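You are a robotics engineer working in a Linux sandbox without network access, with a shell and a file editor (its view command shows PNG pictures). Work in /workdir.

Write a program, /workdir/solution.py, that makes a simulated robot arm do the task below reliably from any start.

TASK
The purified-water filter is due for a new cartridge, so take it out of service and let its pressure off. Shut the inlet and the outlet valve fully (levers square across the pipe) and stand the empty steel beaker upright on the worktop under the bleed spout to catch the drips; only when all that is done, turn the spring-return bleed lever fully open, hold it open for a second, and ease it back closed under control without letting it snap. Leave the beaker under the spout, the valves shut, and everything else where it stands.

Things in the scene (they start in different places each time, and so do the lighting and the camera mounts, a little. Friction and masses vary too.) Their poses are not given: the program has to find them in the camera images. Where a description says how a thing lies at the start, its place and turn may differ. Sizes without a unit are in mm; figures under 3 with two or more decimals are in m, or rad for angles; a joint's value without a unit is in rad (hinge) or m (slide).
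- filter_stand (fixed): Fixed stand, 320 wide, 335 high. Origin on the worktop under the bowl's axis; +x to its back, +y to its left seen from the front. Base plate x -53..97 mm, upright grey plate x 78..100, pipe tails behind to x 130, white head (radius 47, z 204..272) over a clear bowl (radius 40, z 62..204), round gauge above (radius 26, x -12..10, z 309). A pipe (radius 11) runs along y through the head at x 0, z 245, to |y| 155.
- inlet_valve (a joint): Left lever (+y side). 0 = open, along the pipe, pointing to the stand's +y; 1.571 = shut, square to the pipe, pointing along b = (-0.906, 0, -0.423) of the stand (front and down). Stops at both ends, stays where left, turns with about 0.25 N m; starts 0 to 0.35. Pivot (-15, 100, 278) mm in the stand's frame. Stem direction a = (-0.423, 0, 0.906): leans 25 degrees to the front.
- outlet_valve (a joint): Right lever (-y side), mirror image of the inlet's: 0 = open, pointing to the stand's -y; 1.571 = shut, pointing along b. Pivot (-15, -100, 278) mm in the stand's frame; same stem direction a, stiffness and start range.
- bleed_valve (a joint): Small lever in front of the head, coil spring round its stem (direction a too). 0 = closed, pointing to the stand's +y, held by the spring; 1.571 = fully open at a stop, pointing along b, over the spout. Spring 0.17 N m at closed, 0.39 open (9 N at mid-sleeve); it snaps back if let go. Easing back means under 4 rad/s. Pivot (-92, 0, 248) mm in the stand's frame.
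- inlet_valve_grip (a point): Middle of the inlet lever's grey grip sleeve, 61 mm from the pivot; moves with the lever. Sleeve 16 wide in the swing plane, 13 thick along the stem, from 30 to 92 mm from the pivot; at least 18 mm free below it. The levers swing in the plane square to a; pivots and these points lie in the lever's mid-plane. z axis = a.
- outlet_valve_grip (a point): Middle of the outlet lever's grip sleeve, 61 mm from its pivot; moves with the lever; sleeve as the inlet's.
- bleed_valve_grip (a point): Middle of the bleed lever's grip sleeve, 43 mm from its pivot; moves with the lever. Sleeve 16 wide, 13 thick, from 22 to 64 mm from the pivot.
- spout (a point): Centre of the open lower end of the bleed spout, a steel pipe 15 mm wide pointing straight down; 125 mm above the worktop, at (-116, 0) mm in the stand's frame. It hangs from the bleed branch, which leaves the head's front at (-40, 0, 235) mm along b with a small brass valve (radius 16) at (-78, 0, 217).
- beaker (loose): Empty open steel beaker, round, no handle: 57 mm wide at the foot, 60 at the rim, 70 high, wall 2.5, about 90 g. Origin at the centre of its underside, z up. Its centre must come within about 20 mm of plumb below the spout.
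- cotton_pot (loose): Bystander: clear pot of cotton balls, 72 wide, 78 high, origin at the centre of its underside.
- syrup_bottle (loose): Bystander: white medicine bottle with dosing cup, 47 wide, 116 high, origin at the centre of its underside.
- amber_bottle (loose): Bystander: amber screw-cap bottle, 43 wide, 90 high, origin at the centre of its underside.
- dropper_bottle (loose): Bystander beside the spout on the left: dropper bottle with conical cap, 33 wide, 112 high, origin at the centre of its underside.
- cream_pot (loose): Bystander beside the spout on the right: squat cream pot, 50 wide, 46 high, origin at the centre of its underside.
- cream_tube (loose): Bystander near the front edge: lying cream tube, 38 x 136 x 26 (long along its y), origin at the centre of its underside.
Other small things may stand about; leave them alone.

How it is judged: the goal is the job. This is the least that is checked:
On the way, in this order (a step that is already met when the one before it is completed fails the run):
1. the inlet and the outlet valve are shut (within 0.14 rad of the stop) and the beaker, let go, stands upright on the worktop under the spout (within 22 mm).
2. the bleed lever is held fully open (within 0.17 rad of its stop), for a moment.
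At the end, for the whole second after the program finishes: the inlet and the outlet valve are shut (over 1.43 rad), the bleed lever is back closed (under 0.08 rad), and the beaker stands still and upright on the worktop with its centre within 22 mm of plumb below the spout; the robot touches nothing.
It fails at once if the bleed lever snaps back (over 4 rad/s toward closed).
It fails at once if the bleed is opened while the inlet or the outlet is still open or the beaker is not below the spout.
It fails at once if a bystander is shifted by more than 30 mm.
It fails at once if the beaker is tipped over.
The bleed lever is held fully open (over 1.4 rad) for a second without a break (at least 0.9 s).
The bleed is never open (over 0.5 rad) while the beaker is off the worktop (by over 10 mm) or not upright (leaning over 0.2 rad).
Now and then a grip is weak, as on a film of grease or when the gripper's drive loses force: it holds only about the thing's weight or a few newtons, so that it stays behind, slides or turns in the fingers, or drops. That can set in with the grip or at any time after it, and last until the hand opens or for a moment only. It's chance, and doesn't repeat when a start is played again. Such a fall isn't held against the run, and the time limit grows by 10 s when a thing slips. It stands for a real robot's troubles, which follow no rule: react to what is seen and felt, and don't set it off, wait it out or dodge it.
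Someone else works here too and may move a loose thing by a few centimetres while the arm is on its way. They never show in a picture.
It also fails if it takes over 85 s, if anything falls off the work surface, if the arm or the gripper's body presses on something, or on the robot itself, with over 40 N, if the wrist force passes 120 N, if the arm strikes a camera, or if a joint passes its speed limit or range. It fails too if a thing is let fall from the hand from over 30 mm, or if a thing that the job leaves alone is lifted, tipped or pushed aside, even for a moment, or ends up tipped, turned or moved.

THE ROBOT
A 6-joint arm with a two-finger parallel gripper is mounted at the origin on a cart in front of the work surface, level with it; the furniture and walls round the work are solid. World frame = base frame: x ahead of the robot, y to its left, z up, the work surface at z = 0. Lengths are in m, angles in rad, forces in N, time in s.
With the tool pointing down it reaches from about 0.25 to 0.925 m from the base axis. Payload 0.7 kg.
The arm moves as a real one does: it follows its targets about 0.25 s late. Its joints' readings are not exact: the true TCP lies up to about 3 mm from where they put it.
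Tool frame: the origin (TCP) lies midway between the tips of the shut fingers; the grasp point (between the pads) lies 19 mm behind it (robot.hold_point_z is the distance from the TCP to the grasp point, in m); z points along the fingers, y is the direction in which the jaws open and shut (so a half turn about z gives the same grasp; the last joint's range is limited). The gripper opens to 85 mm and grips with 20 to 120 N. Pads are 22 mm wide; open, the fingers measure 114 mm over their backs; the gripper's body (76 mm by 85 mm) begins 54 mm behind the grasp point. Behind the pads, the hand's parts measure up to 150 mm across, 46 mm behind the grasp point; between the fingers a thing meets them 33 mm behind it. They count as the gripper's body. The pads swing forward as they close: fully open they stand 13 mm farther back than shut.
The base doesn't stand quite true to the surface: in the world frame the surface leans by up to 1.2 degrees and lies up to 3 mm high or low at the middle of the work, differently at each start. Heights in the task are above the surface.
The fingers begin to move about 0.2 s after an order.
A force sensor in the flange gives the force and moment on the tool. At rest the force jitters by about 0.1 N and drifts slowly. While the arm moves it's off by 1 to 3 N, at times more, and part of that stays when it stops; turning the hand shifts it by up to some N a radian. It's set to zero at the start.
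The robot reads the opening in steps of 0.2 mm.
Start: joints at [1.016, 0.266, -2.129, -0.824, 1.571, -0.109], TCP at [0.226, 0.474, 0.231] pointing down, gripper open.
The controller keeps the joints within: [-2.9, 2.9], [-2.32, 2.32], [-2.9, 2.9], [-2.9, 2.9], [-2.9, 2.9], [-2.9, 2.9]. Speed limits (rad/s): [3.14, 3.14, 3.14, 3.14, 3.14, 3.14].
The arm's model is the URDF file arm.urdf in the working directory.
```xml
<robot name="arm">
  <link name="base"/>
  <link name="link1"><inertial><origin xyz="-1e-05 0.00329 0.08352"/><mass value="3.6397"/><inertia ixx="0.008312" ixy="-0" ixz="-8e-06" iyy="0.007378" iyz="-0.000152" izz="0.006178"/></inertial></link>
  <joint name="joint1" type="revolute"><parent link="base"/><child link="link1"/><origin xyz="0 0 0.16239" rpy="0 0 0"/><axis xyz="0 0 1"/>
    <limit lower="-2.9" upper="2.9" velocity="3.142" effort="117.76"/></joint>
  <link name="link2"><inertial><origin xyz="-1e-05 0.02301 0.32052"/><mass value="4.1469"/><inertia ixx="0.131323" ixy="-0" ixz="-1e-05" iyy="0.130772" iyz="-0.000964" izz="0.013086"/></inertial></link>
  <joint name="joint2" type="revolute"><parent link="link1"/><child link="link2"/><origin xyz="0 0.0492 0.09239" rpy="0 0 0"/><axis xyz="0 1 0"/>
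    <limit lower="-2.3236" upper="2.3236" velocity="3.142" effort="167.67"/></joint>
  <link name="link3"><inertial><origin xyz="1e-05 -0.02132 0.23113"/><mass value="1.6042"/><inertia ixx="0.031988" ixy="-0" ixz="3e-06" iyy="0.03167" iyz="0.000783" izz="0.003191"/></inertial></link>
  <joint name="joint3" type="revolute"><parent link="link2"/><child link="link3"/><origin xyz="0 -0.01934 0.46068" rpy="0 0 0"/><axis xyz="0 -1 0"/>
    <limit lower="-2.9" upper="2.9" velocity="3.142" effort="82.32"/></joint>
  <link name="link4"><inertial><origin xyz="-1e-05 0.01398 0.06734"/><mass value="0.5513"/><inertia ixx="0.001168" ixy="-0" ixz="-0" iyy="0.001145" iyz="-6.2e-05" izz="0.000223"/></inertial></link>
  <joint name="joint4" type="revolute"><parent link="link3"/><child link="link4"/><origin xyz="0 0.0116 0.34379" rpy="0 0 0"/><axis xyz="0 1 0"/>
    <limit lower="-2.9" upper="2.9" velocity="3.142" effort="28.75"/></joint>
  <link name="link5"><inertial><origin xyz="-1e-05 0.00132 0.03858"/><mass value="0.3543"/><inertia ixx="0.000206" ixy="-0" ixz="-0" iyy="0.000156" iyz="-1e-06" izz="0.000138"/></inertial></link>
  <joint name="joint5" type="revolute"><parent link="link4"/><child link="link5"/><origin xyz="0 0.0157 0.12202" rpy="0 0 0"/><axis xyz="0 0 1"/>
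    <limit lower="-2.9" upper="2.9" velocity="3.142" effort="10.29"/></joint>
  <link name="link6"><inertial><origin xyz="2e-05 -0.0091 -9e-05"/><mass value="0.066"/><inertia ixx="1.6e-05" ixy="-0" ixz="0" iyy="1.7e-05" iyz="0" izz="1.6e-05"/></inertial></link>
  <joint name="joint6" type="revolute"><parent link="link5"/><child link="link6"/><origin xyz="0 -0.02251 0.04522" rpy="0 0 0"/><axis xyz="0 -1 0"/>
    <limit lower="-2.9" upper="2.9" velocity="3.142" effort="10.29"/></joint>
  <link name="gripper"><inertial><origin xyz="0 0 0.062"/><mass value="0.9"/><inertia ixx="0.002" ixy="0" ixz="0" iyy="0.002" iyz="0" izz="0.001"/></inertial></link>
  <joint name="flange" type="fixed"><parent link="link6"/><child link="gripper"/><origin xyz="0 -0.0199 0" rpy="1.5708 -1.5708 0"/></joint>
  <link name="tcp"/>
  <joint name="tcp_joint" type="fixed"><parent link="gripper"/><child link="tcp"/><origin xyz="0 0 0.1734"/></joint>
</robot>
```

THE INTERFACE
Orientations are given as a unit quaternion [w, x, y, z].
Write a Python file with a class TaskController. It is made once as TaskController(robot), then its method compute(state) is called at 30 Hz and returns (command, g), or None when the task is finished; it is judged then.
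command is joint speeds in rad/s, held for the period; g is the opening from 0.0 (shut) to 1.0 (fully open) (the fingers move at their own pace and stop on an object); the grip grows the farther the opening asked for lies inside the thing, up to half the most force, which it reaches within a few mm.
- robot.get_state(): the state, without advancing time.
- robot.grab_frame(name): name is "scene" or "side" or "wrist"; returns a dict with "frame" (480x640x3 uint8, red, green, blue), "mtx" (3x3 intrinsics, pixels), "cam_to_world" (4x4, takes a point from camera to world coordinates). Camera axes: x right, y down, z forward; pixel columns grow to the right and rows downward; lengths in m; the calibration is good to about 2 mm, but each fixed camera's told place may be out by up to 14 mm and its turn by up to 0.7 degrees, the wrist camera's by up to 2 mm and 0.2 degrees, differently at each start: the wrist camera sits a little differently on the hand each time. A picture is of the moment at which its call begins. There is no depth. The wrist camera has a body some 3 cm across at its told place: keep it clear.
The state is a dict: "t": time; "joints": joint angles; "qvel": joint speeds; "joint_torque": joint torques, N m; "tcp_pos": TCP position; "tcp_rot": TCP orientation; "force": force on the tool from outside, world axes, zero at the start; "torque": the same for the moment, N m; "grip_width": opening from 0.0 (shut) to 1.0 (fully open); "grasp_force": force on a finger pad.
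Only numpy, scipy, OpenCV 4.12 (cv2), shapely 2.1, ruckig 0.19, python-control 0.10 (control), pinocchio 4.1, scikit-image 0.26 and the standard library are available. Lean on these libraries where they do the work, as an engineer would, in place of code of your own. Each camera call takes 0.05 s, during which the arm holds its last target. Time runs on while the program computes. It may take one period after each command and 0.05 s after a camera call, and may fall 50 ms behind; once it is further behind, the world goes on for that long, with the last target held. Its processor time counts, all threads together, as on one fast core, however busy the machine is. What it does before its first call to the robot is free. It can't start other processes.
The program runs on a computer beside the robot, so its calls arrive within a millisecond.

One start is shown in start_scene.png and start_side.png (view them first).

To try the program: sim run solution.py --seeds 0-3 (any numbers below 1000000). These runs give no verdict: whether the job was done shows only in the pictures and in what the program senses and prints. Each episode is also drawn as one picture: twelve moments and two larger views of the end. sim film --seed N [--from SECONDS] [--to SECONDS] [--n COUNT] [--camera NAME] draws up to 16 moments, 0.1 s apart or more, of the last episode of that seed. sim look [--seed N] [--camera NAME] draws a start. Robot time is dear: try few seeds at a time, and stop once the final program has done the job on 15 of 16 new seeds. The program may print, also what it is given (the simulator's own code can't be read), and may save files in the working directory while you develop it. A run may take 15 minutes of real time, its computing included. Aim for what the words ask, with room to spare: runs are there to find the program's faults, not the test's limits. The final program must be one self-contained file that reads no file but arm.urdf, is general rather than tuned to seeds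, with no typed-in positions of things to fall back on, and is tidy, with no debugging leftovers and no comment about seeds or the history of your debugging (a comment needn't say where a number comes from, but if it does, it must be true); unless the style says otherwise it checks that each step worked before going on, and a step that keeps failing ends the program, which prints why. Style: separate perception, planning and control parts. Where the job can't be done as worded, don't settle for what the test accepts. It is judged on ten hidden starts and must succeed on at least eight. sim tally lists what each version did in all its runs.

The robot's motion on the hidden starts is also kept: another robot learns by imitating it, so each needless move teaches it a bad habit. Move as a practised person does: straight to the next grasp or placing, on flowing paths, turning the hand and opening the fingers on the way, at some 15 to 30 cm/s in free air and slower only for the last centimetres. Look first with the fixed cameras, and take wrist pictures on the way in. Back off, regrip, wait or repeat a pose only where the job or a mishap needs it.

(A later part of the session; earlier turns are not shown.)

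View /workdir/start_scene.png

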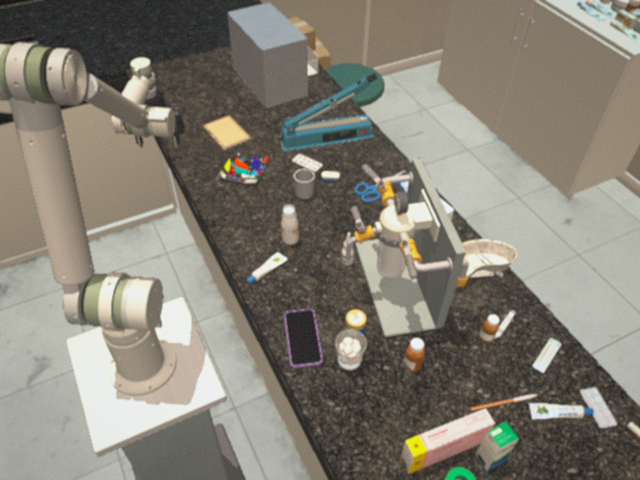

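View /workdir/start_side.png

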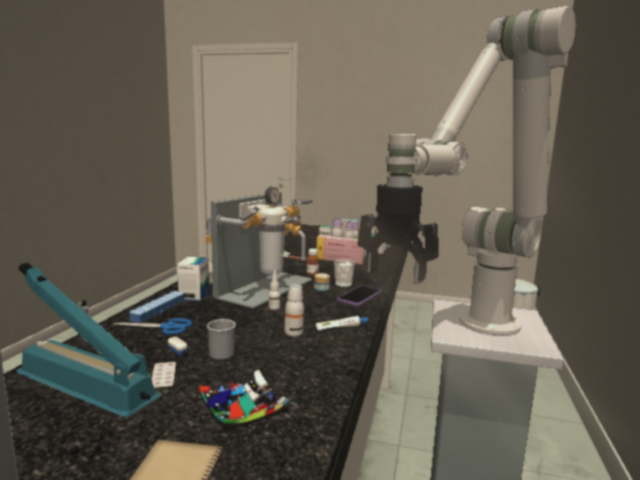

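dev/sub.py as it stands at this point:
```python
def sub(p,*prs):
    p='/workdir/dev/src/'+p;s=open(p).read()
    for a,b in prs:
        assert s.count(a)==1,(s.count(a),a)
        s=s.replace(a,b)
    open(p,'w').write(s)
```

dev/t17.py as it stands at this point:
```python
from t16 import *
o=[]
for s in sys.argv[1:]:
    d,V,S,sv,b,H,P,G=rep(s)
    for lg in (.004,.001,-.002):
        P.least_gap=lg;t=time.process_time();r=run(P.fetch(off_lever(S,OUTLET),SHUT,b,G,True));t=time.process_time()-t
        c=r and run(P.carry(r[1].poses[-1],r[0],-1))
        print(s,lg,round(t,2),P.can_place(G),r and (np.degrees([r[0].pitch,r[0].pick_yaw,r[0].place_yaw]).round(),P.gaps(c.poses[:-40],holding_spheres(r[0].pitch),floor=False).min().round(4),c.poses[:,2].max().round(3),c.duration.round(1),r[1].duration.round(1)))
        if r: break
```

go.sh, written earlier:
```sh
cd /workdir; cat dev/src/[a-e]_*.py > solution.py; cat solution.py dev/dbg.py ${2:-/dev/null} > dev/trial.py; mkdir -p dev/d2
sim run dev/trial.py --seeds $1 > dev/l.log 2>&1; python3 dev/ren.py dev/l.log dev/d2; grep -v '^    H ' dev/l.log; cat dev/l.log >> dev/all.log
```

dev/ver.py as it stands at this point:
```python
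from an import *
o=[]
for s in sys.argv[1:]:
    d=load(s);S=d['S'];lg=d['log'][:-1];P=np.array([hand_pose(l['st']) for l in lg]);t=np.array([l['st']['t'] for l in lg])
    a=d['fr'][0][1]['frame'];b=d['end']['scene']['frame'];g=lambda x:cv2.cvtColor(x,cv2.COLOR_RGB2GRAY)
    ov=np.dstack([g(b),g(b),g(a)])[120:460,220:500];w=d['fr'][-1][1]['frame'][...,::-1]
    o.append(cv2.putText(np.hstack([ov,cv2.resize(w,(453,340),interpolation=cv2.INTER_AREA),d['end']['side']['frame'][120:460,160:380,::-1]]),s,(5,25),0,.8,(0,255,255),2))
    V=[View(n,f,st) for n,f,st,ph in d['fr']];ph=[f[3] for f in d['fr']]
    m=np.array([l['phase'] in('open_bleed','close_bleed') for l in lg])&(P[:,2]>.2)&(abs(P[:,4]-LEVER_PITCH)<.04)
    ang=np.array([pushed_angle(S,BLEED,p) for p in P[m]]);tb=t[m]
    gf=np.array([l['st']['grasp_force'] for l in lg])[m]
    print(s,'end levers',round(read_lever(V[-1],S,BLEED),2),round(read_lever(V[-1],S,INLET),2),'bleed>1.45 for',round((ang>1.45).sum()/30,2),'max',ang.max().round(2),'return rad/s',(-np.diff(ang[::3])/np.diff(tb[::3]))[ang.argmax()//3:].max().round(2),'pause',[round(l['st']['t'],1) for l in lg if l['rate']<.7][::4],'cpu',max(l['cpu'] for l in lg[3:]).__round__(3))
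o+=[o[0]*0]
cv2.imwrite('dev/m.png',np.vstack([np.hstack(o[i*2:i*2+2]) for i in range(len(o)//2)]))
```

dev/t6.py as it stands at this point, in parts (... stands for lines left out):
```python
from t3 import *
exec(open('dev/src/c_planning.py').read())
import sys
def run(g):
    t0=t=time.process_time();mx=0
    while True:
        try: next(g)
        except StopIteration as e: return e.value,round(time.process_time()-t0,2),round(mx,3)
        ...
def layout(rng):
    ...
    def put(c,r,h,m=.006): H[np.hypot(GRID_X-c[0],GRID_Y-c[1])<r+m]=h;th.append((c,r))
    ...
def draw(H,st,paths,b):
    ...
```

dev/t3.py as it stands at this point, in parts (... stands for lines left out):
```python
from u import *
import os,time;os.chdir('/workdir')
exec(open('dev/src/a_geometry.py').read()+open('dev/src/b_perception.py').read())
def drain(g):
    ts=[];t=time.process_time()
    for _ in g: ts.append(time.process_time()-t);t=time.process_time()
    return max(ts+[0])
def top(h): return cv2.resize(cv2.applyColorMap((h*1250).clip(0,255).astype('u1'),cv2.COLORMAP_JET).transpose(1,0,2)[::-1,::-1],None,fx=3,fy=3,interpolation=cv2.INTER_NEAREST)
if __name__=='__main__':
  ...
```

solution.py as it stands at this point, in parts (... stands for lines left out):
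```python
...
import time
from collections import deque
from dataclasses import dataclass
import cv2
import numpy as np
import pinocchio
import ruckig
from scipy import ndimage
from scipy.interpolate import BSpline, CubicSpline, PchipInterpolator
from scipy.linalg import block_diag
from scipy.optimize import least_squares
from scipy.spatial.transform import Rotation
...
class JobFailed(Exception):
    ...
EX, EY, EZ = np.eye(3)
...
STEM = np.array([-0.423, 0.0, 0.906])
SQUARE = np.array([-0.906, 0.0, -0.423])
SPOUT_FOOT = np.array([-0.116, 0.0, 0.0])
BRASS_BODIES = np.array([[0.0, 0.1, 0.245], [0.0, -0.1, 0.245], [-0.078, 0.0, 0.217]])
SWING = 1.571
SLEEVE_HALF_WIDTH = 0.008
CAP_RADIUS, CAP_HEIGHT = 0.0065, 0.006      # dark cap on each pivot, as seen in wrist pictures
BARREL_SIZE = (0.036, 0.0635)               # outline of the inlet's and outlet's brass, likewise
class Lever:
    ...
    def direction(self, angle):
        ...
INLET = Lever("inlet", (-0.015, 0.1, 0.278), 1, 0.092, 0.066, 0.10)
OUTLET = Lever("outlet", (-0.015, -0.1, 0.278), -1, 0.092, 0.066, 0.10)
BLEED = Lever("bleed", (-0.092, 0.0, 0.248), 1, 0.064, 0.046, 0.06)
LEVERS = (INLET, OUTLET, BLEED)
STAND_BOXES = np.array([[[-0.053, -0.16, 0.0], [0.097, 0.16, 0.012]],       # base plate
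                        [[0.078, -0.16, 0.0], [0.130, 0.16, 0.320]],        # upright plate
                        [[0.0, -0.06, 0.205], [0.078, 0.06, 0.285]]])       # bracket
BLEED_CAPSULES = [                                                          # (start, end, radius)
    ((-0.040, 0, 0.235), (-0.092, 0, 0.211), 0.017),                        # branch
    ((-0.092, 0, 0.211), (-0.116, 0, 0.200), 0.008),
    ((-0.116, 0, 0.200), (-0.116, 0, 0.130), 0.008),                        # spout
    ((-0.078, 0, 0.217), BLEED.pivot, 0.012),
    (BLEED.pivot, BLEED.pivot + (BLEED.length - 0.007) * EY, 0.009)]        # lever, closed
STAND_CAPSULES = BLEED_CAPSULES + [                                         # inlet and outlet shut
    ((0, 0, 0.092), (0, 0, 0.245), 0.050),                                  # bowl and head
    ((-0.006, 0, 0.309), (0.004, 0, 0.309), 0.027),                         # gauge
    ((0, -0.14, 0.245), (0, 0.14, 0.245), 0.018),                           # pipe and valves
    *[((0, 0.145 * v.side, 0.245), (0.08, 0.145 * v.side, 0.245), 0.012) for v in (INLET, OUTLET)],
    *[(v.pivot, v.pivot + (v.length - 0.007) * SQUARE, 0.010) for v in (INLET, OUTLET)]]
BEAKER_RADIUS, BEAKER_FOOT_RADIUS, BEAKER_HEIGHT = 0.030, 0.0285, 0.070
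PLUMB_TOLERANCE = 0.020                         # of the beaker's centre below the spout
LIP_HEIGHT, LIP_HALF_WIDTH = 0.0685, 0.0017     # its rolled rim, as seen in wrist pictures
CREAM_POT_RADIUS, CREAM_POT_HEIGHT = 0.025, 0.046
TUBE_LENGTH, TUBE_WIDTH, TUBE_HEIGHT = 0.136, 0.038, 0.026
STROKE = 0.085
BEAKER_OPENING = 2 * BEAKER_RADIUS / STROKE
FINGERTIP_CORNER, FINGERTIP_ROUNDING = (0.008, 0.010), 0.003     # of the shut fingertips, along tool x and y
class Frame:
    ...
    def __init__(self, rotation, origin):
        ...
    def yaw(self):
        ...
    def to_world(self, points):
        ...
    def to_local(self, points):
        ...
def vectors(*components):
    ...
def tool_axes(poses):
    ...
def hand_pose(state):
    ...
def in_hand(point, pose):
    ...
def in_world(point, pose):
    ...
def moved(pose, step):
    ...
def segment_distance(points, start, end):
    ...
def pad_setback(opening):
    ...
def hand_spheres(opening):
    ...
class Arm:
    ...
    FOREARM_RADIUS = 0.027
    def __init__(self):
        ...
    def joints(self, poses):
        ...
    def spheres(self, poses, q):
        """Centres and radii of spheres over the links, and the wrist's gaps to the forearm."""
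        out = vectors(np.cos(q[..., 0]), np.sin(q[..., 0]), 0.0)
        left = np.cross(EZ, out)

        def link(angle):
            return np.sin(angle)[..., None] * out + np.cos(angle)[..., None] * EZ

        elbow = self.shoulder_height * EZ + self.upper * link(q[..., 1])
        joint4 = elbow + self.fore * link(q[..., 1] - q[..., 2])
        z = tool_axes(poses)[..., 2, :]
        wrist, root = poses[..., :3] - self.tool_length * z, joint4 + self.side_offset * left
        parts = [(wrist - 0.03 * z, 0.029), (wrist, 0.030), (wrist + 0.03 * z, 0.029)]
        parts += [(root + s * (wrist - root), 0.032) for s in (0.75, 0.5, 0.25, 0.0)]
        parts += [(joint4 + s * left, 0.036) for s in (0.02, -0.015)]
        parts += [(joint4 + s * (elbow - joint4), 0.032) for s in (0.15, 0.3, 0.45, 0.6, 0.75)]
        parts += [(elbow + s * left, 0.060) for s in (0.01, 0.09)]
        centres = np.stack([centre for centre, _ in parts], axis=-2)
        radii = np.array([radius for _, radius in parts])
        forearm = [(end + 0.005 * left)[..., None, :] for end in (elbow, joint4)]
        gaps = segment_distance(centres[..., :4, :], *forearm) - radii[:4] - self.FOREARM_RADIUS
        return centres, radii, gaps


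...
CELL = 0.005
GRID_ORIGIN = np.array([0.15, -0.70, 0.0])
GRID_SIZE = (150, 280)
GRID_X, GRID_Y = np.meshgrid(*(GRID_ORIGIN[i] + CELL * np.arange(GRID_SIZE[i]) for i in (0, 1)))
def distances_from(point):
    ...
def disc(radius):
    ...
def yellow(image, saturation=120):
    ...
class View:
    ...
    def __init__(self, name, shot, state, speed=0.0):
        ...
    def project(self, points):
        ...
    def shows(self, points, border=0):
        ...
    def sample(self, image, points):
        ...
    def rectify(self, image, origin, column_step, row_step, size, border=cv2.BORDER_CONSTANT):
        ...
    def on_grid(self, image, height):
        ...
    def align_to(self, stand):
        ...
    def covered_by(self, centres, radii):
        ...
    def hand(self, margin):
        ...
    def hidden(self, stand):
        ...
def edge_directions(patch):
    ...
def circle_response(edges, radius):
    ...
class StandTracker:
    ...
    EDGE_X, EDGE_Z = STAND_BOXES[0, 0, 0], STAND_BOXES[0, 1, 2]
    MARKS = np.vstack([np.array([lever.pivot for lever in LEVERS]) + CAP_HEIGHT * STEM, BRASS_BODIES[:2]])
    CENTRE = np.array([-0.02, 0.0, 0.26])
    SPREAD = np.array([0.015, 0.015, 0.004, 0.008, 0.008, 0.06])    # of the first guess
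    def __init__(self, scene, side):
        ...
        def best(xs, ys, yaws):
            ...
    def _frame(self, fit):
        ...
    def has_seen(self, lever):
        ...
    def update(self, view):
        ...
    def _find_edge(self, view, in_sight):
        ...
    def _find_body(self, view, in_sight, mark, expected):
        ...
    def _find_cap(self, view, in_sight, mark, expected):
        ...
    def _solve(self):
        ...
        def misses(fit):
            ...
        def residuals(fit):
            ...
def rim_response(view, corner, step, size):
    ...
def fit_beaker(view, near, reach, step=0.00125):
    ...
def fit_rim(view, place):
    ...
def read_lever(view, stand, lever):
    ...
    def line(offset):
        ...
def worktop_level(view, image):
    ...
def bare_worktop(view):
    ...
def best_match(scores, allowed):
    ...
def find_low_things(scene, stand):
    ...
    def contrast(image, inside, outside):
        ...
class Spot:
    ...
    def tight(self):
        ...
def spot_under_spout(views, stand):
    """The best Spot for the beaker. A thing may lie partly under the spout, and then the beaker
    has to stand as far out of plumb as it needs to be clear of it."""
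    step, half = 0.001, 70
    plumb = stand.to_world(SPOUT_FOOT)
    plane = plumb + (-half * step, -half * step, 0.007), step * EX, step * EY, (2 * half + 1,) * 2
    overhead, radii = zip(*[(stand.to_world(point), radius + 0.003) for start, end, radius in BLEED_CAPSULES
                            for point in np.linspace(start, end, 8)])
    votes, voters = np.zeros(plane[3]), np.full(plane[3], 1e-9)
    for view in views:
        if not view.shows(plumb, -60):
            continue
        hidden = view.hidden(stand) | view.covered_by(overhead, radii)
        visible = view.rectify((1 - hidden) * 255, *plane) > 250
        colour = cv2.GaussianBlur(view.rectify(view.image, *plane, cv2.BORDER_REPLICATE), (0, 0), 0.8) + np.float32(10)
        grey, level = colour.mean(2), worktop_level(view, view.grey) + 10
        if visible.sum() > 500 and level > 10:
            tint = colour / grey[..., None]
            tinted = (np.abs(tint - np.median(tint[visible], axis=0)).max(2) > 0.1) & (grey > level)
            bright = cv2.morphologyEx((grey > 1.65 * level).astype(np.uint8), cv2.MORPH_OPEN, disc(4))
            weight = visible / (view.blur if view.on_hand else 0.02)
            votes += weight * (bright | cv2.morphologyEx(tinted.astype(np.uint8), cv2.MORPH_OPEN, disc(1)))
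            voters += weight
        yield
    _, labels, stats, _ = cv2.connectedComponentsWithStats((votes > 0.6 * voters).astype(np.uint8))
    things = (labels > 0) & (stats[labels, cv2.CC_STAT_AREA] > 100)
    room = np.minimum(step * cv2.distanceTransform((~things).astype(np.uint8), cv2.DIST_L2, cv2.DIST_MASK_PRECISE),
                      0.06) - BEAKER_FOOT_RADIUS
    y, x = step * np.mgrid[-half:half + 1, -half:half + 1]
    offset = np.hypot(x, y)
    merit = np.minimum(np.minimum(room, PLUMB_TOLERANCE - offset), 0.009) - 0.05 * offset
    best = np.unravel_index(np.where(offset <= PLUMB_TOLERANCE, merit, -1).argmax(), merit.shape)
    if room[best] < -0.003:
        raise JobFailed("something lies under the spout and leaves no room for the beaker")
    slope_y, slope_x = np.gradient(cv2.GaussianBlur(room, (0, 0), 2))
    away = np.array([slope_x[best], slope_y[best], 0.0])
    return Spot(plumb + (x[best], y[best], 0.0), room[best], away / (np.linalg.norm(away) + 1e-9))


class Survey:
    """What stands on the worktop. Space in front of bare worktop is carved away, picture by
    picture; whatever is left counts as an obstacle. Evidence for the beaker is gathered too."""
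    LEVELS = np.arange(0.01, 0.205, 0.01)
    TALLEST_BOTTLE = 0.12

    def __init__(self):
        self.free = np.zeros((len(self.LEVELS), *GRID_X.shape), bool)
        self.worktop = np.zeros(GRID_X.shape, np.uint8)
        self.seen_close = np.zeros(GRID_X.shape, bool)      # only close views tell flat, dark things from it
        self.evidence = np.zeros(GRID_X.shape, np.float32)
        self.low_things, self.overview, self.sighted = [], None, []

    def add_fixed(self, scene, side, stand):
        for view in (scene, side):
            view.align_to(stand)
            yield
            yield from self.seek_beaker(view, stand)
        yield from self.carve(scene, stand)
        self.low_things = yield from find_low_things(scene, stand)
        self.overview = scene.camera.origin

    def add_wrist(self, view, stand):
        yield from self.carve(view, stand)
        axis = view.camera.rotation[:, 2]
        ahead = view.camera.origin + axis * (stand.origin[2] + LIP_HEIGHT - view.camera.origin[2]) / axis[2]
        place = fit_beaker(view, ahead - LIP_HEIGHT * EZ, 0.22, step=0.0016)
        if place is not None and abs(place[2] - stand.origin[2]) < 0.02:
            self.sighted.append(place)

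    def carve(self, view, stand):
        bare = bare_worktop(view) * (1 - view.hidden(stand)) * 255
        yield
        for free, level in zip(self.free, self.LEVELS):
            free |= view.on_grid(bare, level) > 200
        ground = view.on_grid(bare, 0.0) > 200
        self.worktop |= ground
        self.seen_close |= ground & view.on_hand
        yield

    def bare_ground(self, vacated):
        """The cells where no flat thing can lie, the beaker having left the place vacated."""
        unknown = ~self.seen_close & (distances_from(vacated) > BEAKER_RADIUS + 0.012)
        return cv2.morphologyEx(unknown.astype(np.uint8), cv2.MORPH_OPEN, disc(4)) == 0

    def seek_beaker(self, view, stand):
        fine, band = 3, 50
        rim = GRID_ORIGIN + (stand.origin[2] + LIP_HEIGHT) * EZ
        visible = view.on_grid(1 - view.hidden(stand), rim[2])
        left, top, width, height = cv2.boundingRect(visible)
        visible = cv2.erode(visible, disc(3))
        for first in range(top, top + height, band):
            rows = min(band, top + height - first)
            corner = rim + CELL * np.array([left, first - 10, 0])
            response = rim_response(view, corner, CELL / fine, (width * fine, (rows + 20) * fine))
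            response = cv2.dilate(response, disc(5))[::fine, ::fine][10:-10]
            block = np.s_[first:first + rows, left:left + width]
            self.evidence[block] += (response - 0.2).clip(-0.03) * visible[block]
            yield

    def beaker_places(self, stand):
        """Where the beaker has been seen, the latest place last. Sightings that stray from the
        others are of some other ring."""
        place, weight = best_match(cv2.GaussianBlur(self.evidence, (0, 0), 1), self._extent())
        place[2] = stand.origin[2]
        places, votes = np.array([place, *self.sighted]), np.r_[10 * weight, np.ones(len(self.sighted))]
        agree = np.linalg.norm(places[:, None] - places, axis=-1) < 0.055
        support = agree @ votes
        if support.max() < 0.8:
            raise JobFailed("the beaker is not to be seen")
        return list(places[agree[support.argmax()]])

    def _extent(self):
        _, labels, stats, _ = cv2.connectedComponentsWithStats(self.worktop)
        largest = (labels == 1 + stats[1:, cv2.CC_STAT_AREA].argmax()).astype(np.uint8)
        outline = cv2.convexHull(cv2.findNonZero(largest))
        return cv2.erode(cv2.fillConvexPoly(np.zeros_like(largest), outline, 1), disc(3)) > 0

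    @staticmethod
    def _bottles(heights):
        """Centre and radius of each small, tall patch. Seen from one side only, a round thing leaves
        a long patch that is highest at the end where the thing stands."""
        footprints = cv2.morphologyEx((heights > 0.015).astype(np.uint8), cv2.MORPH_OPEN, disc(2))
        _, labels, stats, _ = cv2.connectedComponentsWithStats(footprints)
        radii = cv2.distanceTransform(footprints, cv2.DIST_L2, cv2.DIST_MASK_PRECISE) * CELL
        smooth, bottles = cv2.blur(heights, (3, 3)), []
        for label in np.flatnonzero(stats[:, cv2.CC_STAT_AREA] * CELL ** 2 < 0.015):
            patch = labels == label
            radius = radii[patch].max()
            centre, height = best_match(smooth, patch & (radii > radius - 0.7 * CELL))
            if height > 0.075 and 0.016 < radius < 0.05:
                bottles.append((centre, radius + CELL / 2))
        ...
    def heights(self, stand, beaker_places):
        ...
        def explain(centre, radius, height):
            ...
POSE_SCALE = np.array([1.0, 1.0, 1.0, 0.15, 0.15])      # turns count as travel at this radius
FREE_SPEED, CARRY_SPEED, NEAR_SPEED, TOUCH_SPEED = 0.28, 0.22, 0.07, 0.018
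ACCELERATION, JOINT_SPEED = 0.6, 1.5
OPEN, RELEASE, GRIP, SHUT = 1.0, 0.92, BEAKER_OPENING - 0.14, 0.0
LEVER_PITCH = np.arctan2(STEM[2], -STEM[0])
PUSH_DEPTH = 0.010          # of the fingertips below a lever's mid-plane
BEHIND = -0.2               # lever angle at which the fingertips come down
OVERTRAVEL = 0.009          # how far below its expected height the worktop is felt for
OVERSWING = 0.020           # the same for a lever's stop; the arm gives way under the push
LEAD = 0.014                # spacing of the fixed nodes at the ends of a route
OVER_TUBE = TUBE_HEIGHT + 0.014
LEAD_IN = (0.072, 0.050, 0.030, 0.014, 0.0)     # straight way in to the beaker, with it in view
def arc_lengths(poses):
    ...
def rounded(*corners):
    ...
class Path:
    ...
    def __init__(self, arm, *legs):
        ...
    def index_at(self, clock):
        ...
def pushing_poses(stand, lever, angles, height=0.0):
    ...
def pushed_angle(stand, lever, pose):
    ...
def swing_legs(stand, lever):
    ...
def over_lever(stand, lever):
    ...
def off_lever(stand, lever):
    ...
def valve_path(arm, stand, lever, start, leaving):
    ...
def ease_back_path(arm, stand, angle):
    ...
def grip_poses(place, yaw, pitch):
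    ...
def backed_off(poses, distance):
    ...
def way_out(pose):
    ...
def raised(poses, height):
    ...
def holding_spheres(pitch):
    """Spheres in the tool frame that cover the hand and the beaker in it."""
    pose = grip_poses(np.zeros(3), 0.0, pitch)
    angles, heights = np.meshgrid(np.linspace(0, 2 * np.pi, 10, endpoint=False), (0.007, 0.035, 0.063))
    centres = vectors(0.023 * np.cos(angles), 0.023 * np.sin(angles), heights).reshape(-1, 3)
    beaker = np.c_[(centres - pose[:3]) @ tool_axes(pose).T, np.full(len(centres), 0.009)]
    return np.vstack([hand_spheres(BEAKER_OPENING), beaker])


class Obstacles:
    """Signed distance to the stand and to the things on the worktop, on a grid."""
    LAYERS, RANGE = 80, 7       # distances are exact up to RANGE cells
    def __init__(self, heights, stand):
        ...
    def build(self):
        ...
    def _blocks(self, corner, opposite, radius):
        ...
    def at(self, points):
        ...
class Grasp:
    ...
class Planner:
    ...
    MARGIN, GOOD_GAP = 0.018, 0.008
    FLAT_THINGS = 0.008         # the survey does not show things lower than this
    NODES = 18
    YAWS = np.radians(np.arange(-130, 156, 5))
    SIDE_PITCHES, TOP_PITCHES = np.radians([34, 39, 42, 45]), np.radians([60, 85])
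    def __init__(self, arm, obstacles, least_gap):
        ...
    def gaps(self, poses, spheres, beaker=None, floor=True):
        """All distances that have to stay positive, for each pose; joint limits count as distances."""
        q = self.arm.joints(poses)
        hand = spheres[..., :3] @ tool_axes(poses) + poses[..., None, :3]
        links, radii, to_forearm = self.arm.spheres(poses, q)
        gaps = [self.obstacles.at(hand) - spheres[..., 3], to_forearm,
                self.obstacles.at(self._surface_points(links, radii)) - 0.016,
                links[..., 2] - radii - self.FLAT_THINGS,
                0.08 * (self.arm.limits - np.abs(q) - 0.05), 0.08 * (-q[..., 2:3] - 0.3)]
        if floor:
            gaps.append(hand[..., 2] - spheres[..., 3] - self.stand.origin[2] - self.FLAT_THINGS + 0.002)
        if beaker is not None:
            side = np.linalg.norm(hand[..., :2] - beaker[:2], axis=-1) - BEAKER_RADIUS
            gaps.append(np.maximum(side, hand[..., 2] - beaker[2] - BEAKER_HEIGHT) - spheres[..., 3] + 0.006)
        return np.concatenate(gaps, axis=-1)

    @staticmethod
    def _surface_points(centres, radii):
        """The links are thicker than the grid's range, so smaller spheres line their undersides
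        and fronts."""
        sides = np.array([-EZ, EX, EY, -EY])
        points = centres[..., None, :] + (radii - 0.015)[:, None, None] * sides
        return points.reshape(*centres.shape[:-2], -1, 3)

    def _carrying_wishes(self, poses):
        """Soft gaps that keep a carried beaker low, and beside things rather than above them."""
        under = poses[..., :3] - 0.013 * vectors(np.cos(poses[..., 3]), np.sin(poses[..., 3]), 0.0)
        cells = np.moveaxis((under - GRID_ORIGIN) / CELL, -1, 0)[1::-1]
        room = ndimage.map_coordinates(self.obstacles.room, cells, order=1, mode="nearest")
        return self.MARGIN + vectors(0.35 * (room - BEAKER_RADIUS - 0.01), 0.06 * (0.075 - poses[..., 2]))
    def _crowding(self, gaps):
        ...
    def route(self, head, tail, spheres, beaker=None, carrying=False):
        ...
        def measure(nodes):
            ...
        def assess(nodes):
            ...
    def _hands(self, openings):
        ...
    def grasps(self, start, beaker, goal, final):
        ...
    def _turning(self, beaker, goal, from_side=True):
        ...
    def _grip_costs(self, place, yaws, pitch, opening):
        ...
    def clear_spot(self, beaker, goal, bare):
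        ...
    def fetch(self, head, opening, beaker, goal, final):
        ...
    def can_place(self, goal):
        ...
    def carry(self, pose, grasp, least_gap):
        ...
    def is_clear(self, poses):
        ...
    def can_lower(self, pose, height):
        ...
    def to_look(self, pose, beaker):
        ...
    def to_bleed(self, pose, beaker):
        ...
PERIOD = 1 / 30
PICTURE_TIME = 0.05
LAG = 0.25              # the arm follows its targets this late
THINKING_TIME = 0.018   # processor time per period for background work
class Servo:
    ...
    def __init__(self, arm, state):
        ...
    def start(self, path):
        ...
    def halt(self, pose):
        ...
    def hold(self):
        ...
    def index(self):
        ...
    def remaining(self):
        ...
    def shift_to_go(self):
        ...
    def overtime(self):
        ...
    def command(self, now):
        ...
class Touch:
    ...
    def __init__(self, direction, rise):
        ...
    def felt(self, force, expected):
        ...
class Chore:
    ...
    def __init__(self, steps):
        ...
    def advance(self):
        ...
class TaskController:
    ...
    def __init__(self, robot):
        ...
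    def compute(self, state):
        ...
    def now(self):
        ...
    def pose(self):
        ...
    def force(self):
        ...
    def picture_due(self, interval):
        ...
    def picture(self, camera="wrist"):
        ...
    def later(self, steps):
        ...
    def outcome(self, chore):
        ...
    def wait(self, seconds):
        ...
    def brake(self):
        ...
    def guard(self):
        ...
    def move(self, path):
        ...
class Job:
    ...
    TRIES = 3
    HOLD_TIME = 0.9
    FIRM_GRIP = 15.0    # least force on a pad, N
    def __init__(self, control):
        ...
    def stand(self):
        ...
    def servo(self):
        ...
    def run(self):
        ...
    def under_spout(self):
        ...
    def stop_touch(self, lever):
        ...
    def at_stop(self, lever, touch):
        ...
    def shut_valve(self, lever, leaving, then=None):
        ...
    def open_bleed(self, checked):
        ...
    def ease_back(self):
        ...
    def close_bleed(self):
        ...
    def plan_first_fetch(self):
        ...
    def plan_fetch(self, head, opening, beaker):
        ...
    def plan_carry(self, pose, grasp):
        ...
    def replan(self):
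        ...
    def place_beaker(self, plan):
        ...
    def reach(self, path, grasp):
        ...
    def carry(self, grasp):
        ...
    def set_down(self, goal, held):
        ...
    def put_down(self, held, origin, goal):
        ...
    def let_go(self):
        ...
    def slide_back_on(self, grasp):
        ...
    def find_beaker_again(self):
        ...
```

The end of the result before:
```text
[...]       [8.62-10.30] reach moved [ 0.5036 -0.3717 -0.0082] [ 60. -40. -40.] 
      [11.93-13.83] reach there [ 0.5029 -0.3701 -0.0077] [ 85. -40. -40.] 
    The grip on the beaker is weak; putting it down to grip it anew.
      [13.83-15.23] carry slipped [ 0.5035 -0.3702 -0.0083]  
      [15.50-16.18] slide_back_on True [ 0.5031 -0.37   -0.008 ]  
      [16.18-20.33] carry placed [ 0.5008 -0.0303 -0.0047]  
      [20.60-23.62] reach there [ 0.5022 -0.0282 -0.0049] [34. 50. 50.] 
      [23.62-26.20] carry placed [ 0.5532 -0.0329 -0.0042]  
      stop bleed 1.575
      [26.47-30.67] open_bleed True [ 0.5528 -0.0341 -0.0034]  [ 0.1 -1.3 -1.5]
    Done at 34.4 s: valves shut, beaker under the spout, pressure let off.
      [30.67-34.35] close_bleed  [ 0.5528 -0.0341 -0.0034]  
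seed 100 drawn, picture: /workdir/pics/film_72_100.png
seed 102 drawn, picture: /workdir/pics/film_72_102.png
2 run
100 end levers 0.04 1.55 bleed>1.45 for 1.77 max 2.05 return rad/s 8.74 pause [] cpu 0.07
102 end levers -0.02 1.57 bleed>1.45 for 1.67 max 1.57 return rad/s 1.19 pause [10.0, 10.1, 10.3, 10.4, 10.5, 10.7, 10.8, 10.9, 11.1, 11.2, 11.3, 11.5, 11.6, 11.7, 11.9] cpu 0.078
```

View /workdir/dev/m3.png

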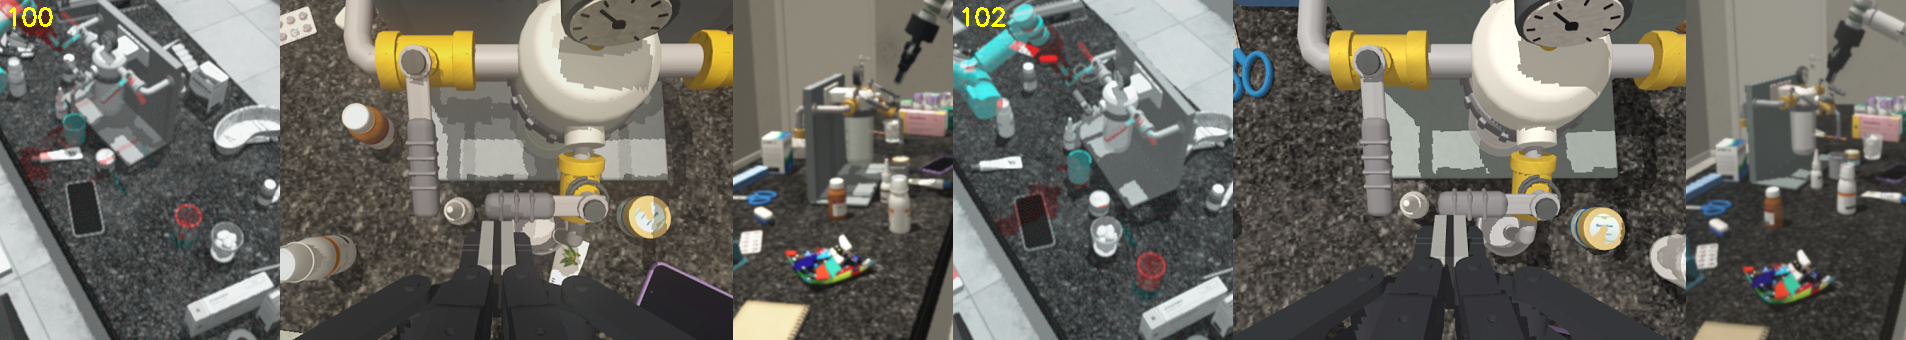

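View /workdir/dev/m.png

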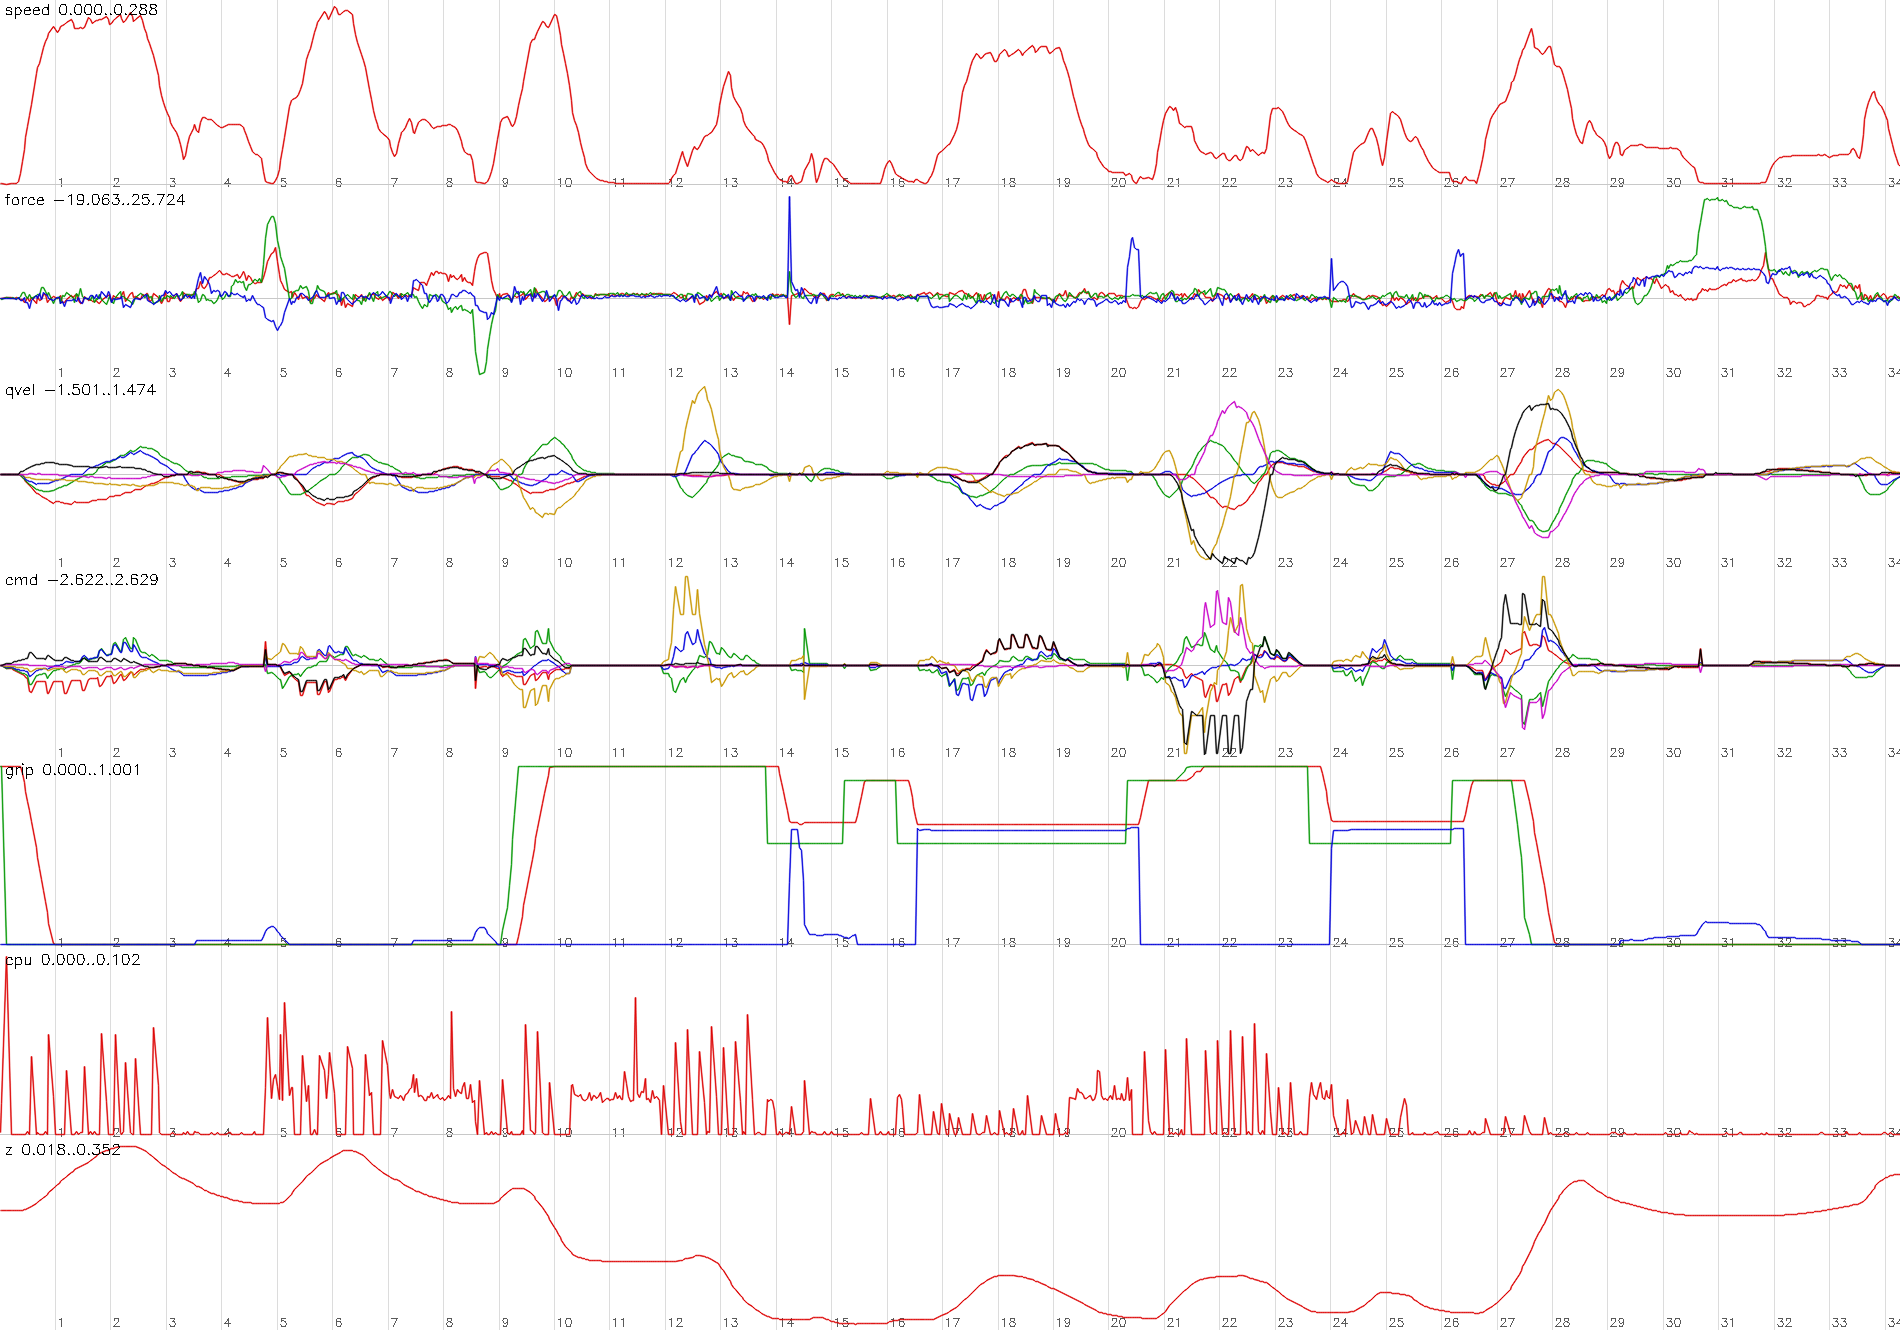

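```bash
cd /workdir/dev; sed -i "s/l\['phase'\] in('open_bleed','close_bleed')/l['phase'] in('close_bleed',)/" ver.py; python3 ver.py 100; cd ..; awk 'length>120{print FNR": "$0}' solution.py; sim run solution.py --seeds 200-203
```

```text
100 end levers 0.04 1.55 bleed>1.45 for 1.37 max 1.54 return rad/s 1.39 pause [] cpu 0.07
seed 200: ran (23.9 s)
  peaks (forces smoothed over 0.04 s; joint_speed as a share of its limit): {'wrist_N': 29.48, 'joint_speed': 0.47}
  printed:
    Done at 22.6 s: valves shut, beaker under the spout, pressure let off.
seed 201: stopped at 11.27 s: the arm or the gripper's body pressed on something with over 40 N (arm forearm on inlet_valve_c3) (11.27 s, 0.09 s of it while the program computed)
  peaks (forces smoothed over 0.04 s; joint_speed as a share of its limit): {'wrist_N': 27.94, 'joint_speed': 0.19}
seed 202: ran (25.67 s)
  peaks (forces smoothed over 0.04 s; joint_speed as a share of its limit): {'wrist_N': 30.28, 'joint_speed': 0.48}
  printed:
    The beaker has landed on something; trying a little aside.
    Done at 24.4 s: valves shut, beaker under the spout, pressure let off.
seed 203: ran (25.03 s)
  peaks (forces smoothed over 0.04 s; joint_speed as a share of its limit): {'wrist_N': 35.0, 'joint_speed': 0.49}; upsets: ['beaker was moved 23 mm at 10.9 s']
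  printed:
    Done at 23.7 s: valves shut, beaker under the spout, pressure let off.
seed 200 drawn, picture: /workdir/pics/film_76_200.png
seed 201 drawn, picture: /workdir/pics/film_76_201.png
seed 202 drawn, picture: /workdir/pics/film_76_202.png
seed 203 drawn, picture: /workdir/pics/film_76_203.png
4 run
```

View /workdir/pics/film_76_201.png

View /workdir/pics/film_76_202.png

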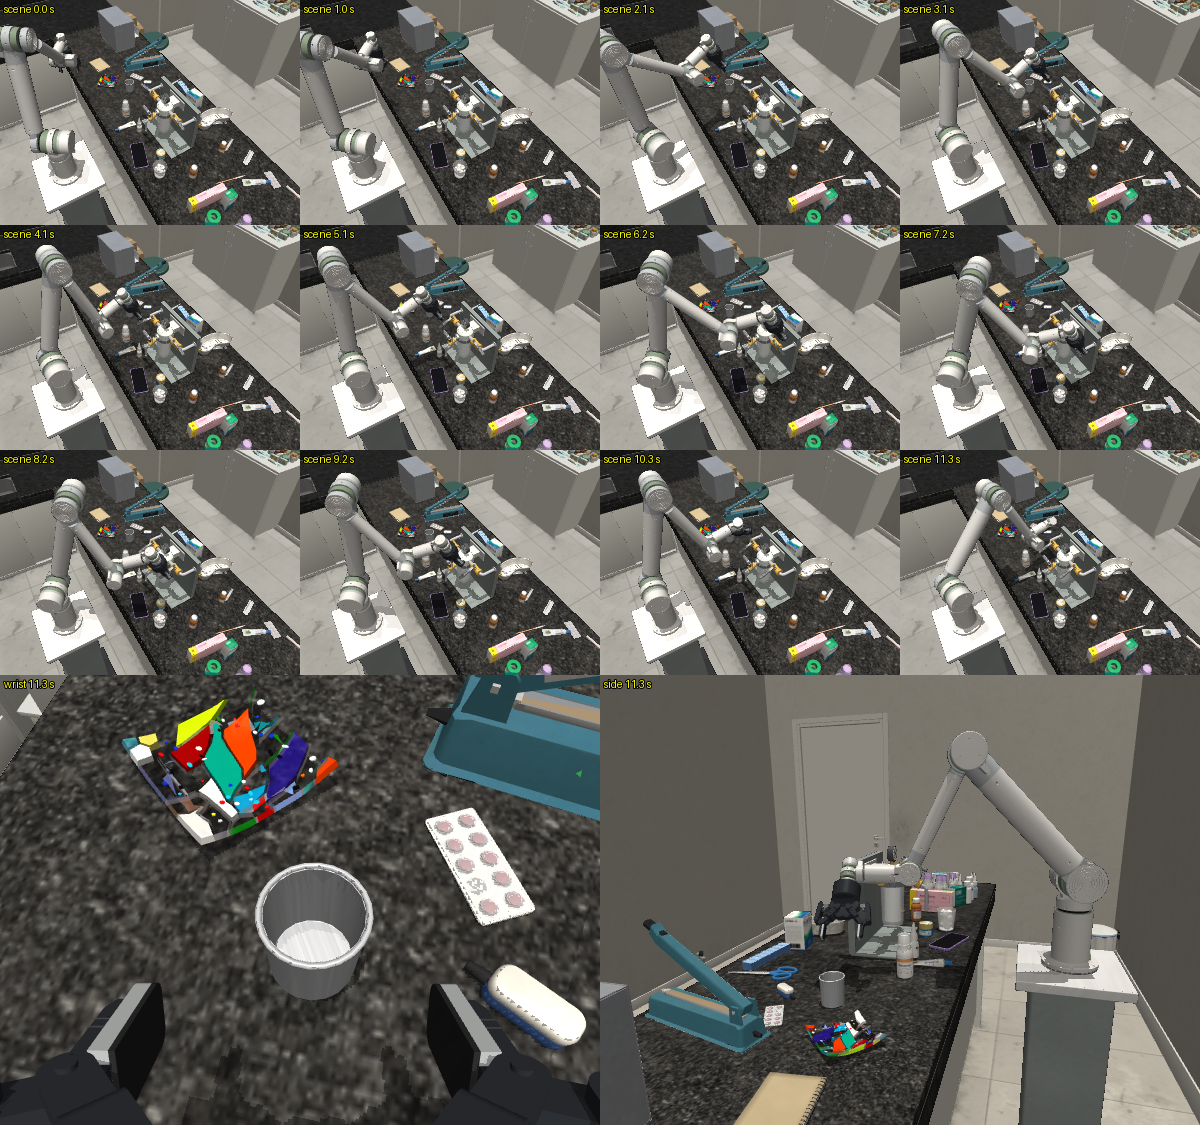

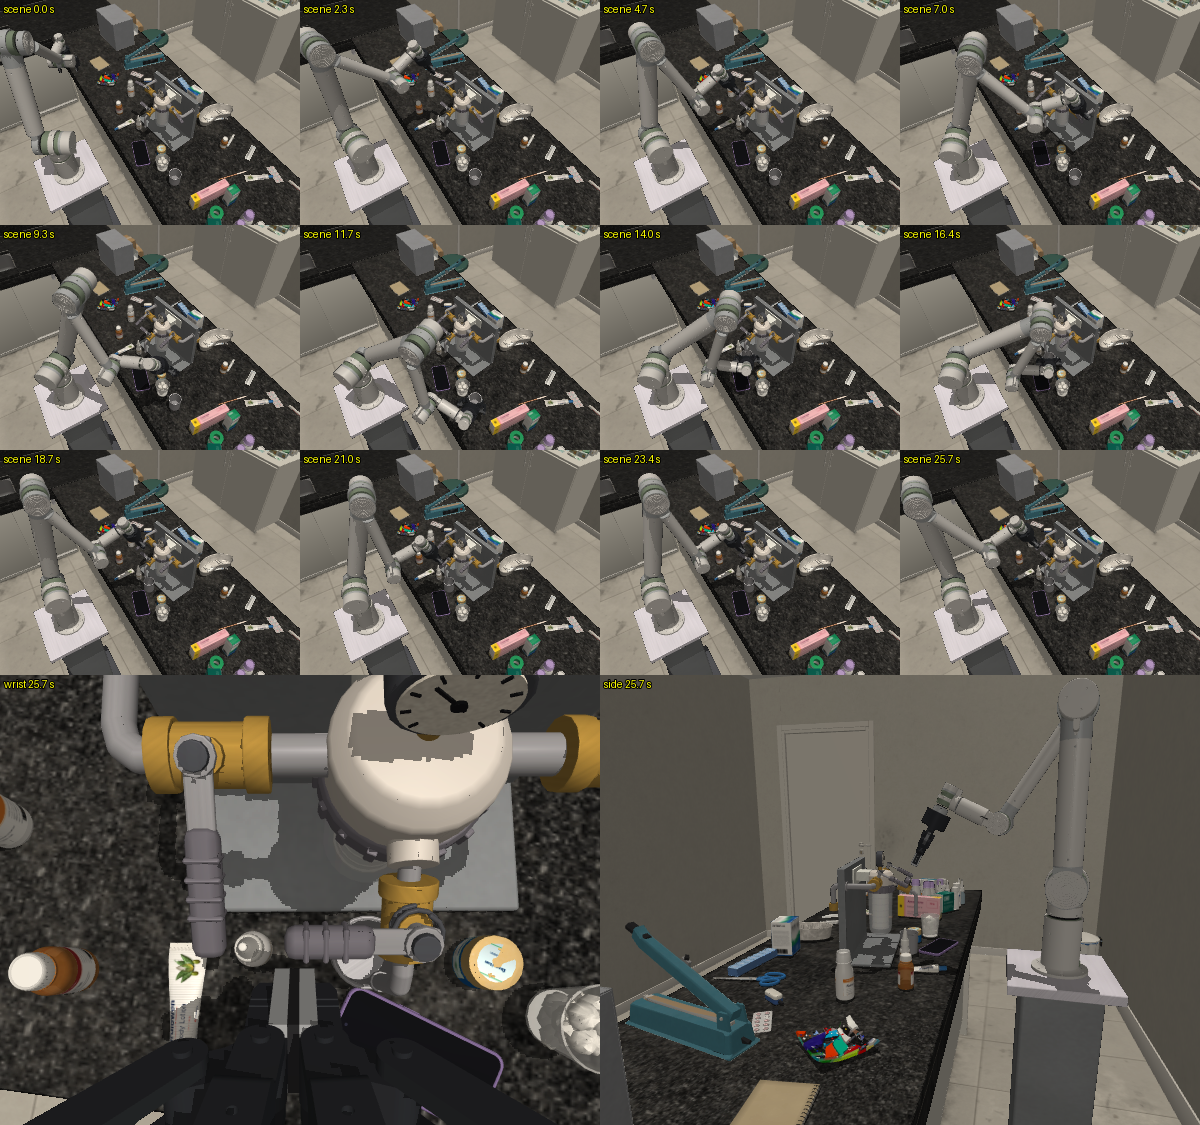

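```bash
cd /workdir; sim tally | tail -4; cp solution.py dev/old_solution.py; cd dev; python3 - <<'E'
from sub import sub
sub('c_planning.py',
('LAYERS, RANGE = 80, 7 ','LAYERS, RANGE = 80, 11'),
('''                self.obstacles.at(self._surface_points(links, radii)) - 0.016,
                links[..., 2] - radii - self.FLAT_THINGS,
''','''                self.obstacles.at(links) - radii, links[..., 2] - radii - self.FLAT_THINGS,
'''),
('''    @staticmethod
    def _surface_points(centres, radii):
        """The links are thicker than the grid's range, so smaller spheres line their undersides
        and fronts."""
        sides = np.array([-EZ, EX, EY, -EY])
        points = centres[..., None, :] + (radii - 0.015)[:, None, None] * sides
        return points.reshape(*centres.shape[:-2], -1, 3)

''',''))
sub('a_geometry.py',
('''        parts += [(joint4 + s * left, 0.036) for s in (0.02, -0.015)]
        parts += [(joint4 + s * (elbow - joint4), 0.032) for s in (0.15, 0.3, 0.45, 0.6, 0.75)]
        parts += [(elbow + s * left, 0.060) for s in (0.01, 0.09)]
''','''        parts += [(joint4 + s * left, 0.037) for s in (0.025, 0.0, -0.02)]
        parts += [(joint4 + s * (elbow - joint4), 0.035) for s in np.linspace(0.06, 0.72, 12)]
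'''))
E
cd ..; bash dev/go.sh 201,202; cd dev; python3 t17.py 0 1 2 3 4 5 6 7 8 11 13 25 100 102 201 202 | sed 's/np.float64//g'
```

```text
version 12, solution.py: 4 runs, on seeds 100-103; peak wrist force 33 N, highest fall 0 mm, largest shift of a thing to be left alone 0 mm
version 13, dev/trial.py: 2 runs, on seeds 100,102; peak wrist force 33 N, highest fall 12 mm, largest shift of a thing to be left alone 34 mm
version 14, dev/trial.py: 2 runs, on seeds 100,102; peak wrist force 33 N, highest fall 0 mm, largest shift of a thing to be left alone 0 mm
version 15, solution.py as it stands: 4 runs, on seeds 200-203; peak wrist force 35 N, highest fall 0 mm, largest shift of a thing to be left alone 0 mm
seed 201: ran (27.32 s)
  peaks (forces smoothed over 0.04 s; joint_speed as a share of its limit): {'wrist_N': 28.48, 'joint_speed': 0.48}
  printed:
      stop inlet 1.535
      [0.17-4.37] shut_valve    
      stop outlet 1.565
      [4.37-8.17] shut_valve  [0.5775 0.4037 0.0053]  
      [8.17-12.10] reach there [0.5754 0.4058 0.0021] [ 42. 105.  65.] 
      [12.10-17.78] carry placed [ 0.4664 -0.0611 -0.0052]  
      stop bleed 1.565
      [18.05-22.27] open_bleed True [ 0.4672 -0.0619 -0.0053]  [17.6 -7.2 -1.6]
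    Done at 25.9 s: valves shut, beaker under the spout, pressure let off.
      [22.27-25.92] close_bleed  [ 0.4672 -0.0619 -0.0053]  
seed 202: ran (25.93 s)
  peaks (forces smoothed over 0.04 s; joint_speed as a share of its limit): {'wrist_N': 29.93, 'joint_speed': 0.48}
  printed:
      stop inlet 1.565
      [0.17-4.35] shut_valve    
      stop outlet 1.545
      [4.35-8.08] shut_valve  [ 0.435  -0.33   -0.0028]  
      [8.12-10.85] reach there [ 0.4423 -0.3314 -0.0056] [34. 40. 60.] 
    The beaker has landed on something; trying a little aside.
      [10.85-16.33] carry placed [ 0.4674 -0.0356 -0.0051]  
      stop bleed 1.595
      [16.60-20.85] open_bleed True [ 0.4672 -0.0364 -0.0055]  [20.  -0.4 -2.5]
    Done at 24.5 s: valves shut, beaker under the spout, pressure let off.
      [20.85-24.53] close_bleed  [ 0.4672 -0.0364 -0.0055]  
seed 201 drawn, picture: /workdir/pics/film_78_201.png
seed 202 drawn, picture: /workdir/pics/film_78_202.png
2 run
0 0.004 0.18 True (array([34., 25., 45.]), (0.0164), (0.097), (2.9), (2.5))
1 0.004 0.17 True (array([ 39., -35., -40.]), (0.017), (0.081), (2.8), (3.0))
2 0.004 0.2 True (array([ 39., -40., -40.]), (0.0134), (0.17), (3.5), (3.2))
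3 0.004 0.16 True (array([34., 35., 50.]), (0.015), (0.107), (3.0), (2.5))
4 0.004 0.2 True (array([ 39., -50., -30.]), (0.0139), (0.112), (2.8), (2.9))
5 0.004 0.3 True (array([42., 35., 30.]), (0.0078), (0.178), (3.9), (2.4))
6 0.004 0.21 True (array([39., 75., 65.]), (0.0112), (0.123), (5.0), (3.7))
7 0.004 0.07 False None
7 0.001 0.07 False None
7 -0.002 0.43 True (array([34., 90., 65.]), (-0.0015), (0.088), (3.7), (3.1))
8 0.004 0.24 True (array([34., 70., 70.]), (0.0093), (0.092), (3.5), (2.7))
11 0.004 0.23 True (array([34., 65., 65.]), (0.0005), (0.088), (4.3), (3.2))
13 0.004 0.32 True (array([ 45., -75.,  70.]), (0.0048), (0.134), (5.5), (3.7))
25 0.004 0.33 True (array([34., 80., 65.]), (0.0144), (0.09), (3.5), (3.3))
100 0.004 0.38 True (array([34., 15., 65.]), (0.0077), (0.11), (4.4), (2.7))
102 0.004 0.08 True None
102 0.001 0.07 True None
102 -0.002 0.07 True None
201 0.004 0.18 True (array([ 42., 130.,  65.]), (0.0077), (0.119), (5.3), (4.0))
202 0.004 0.18 True (array([34., 40., 55.]), (0.0029), (0.11), (4.3), (2.6))
```

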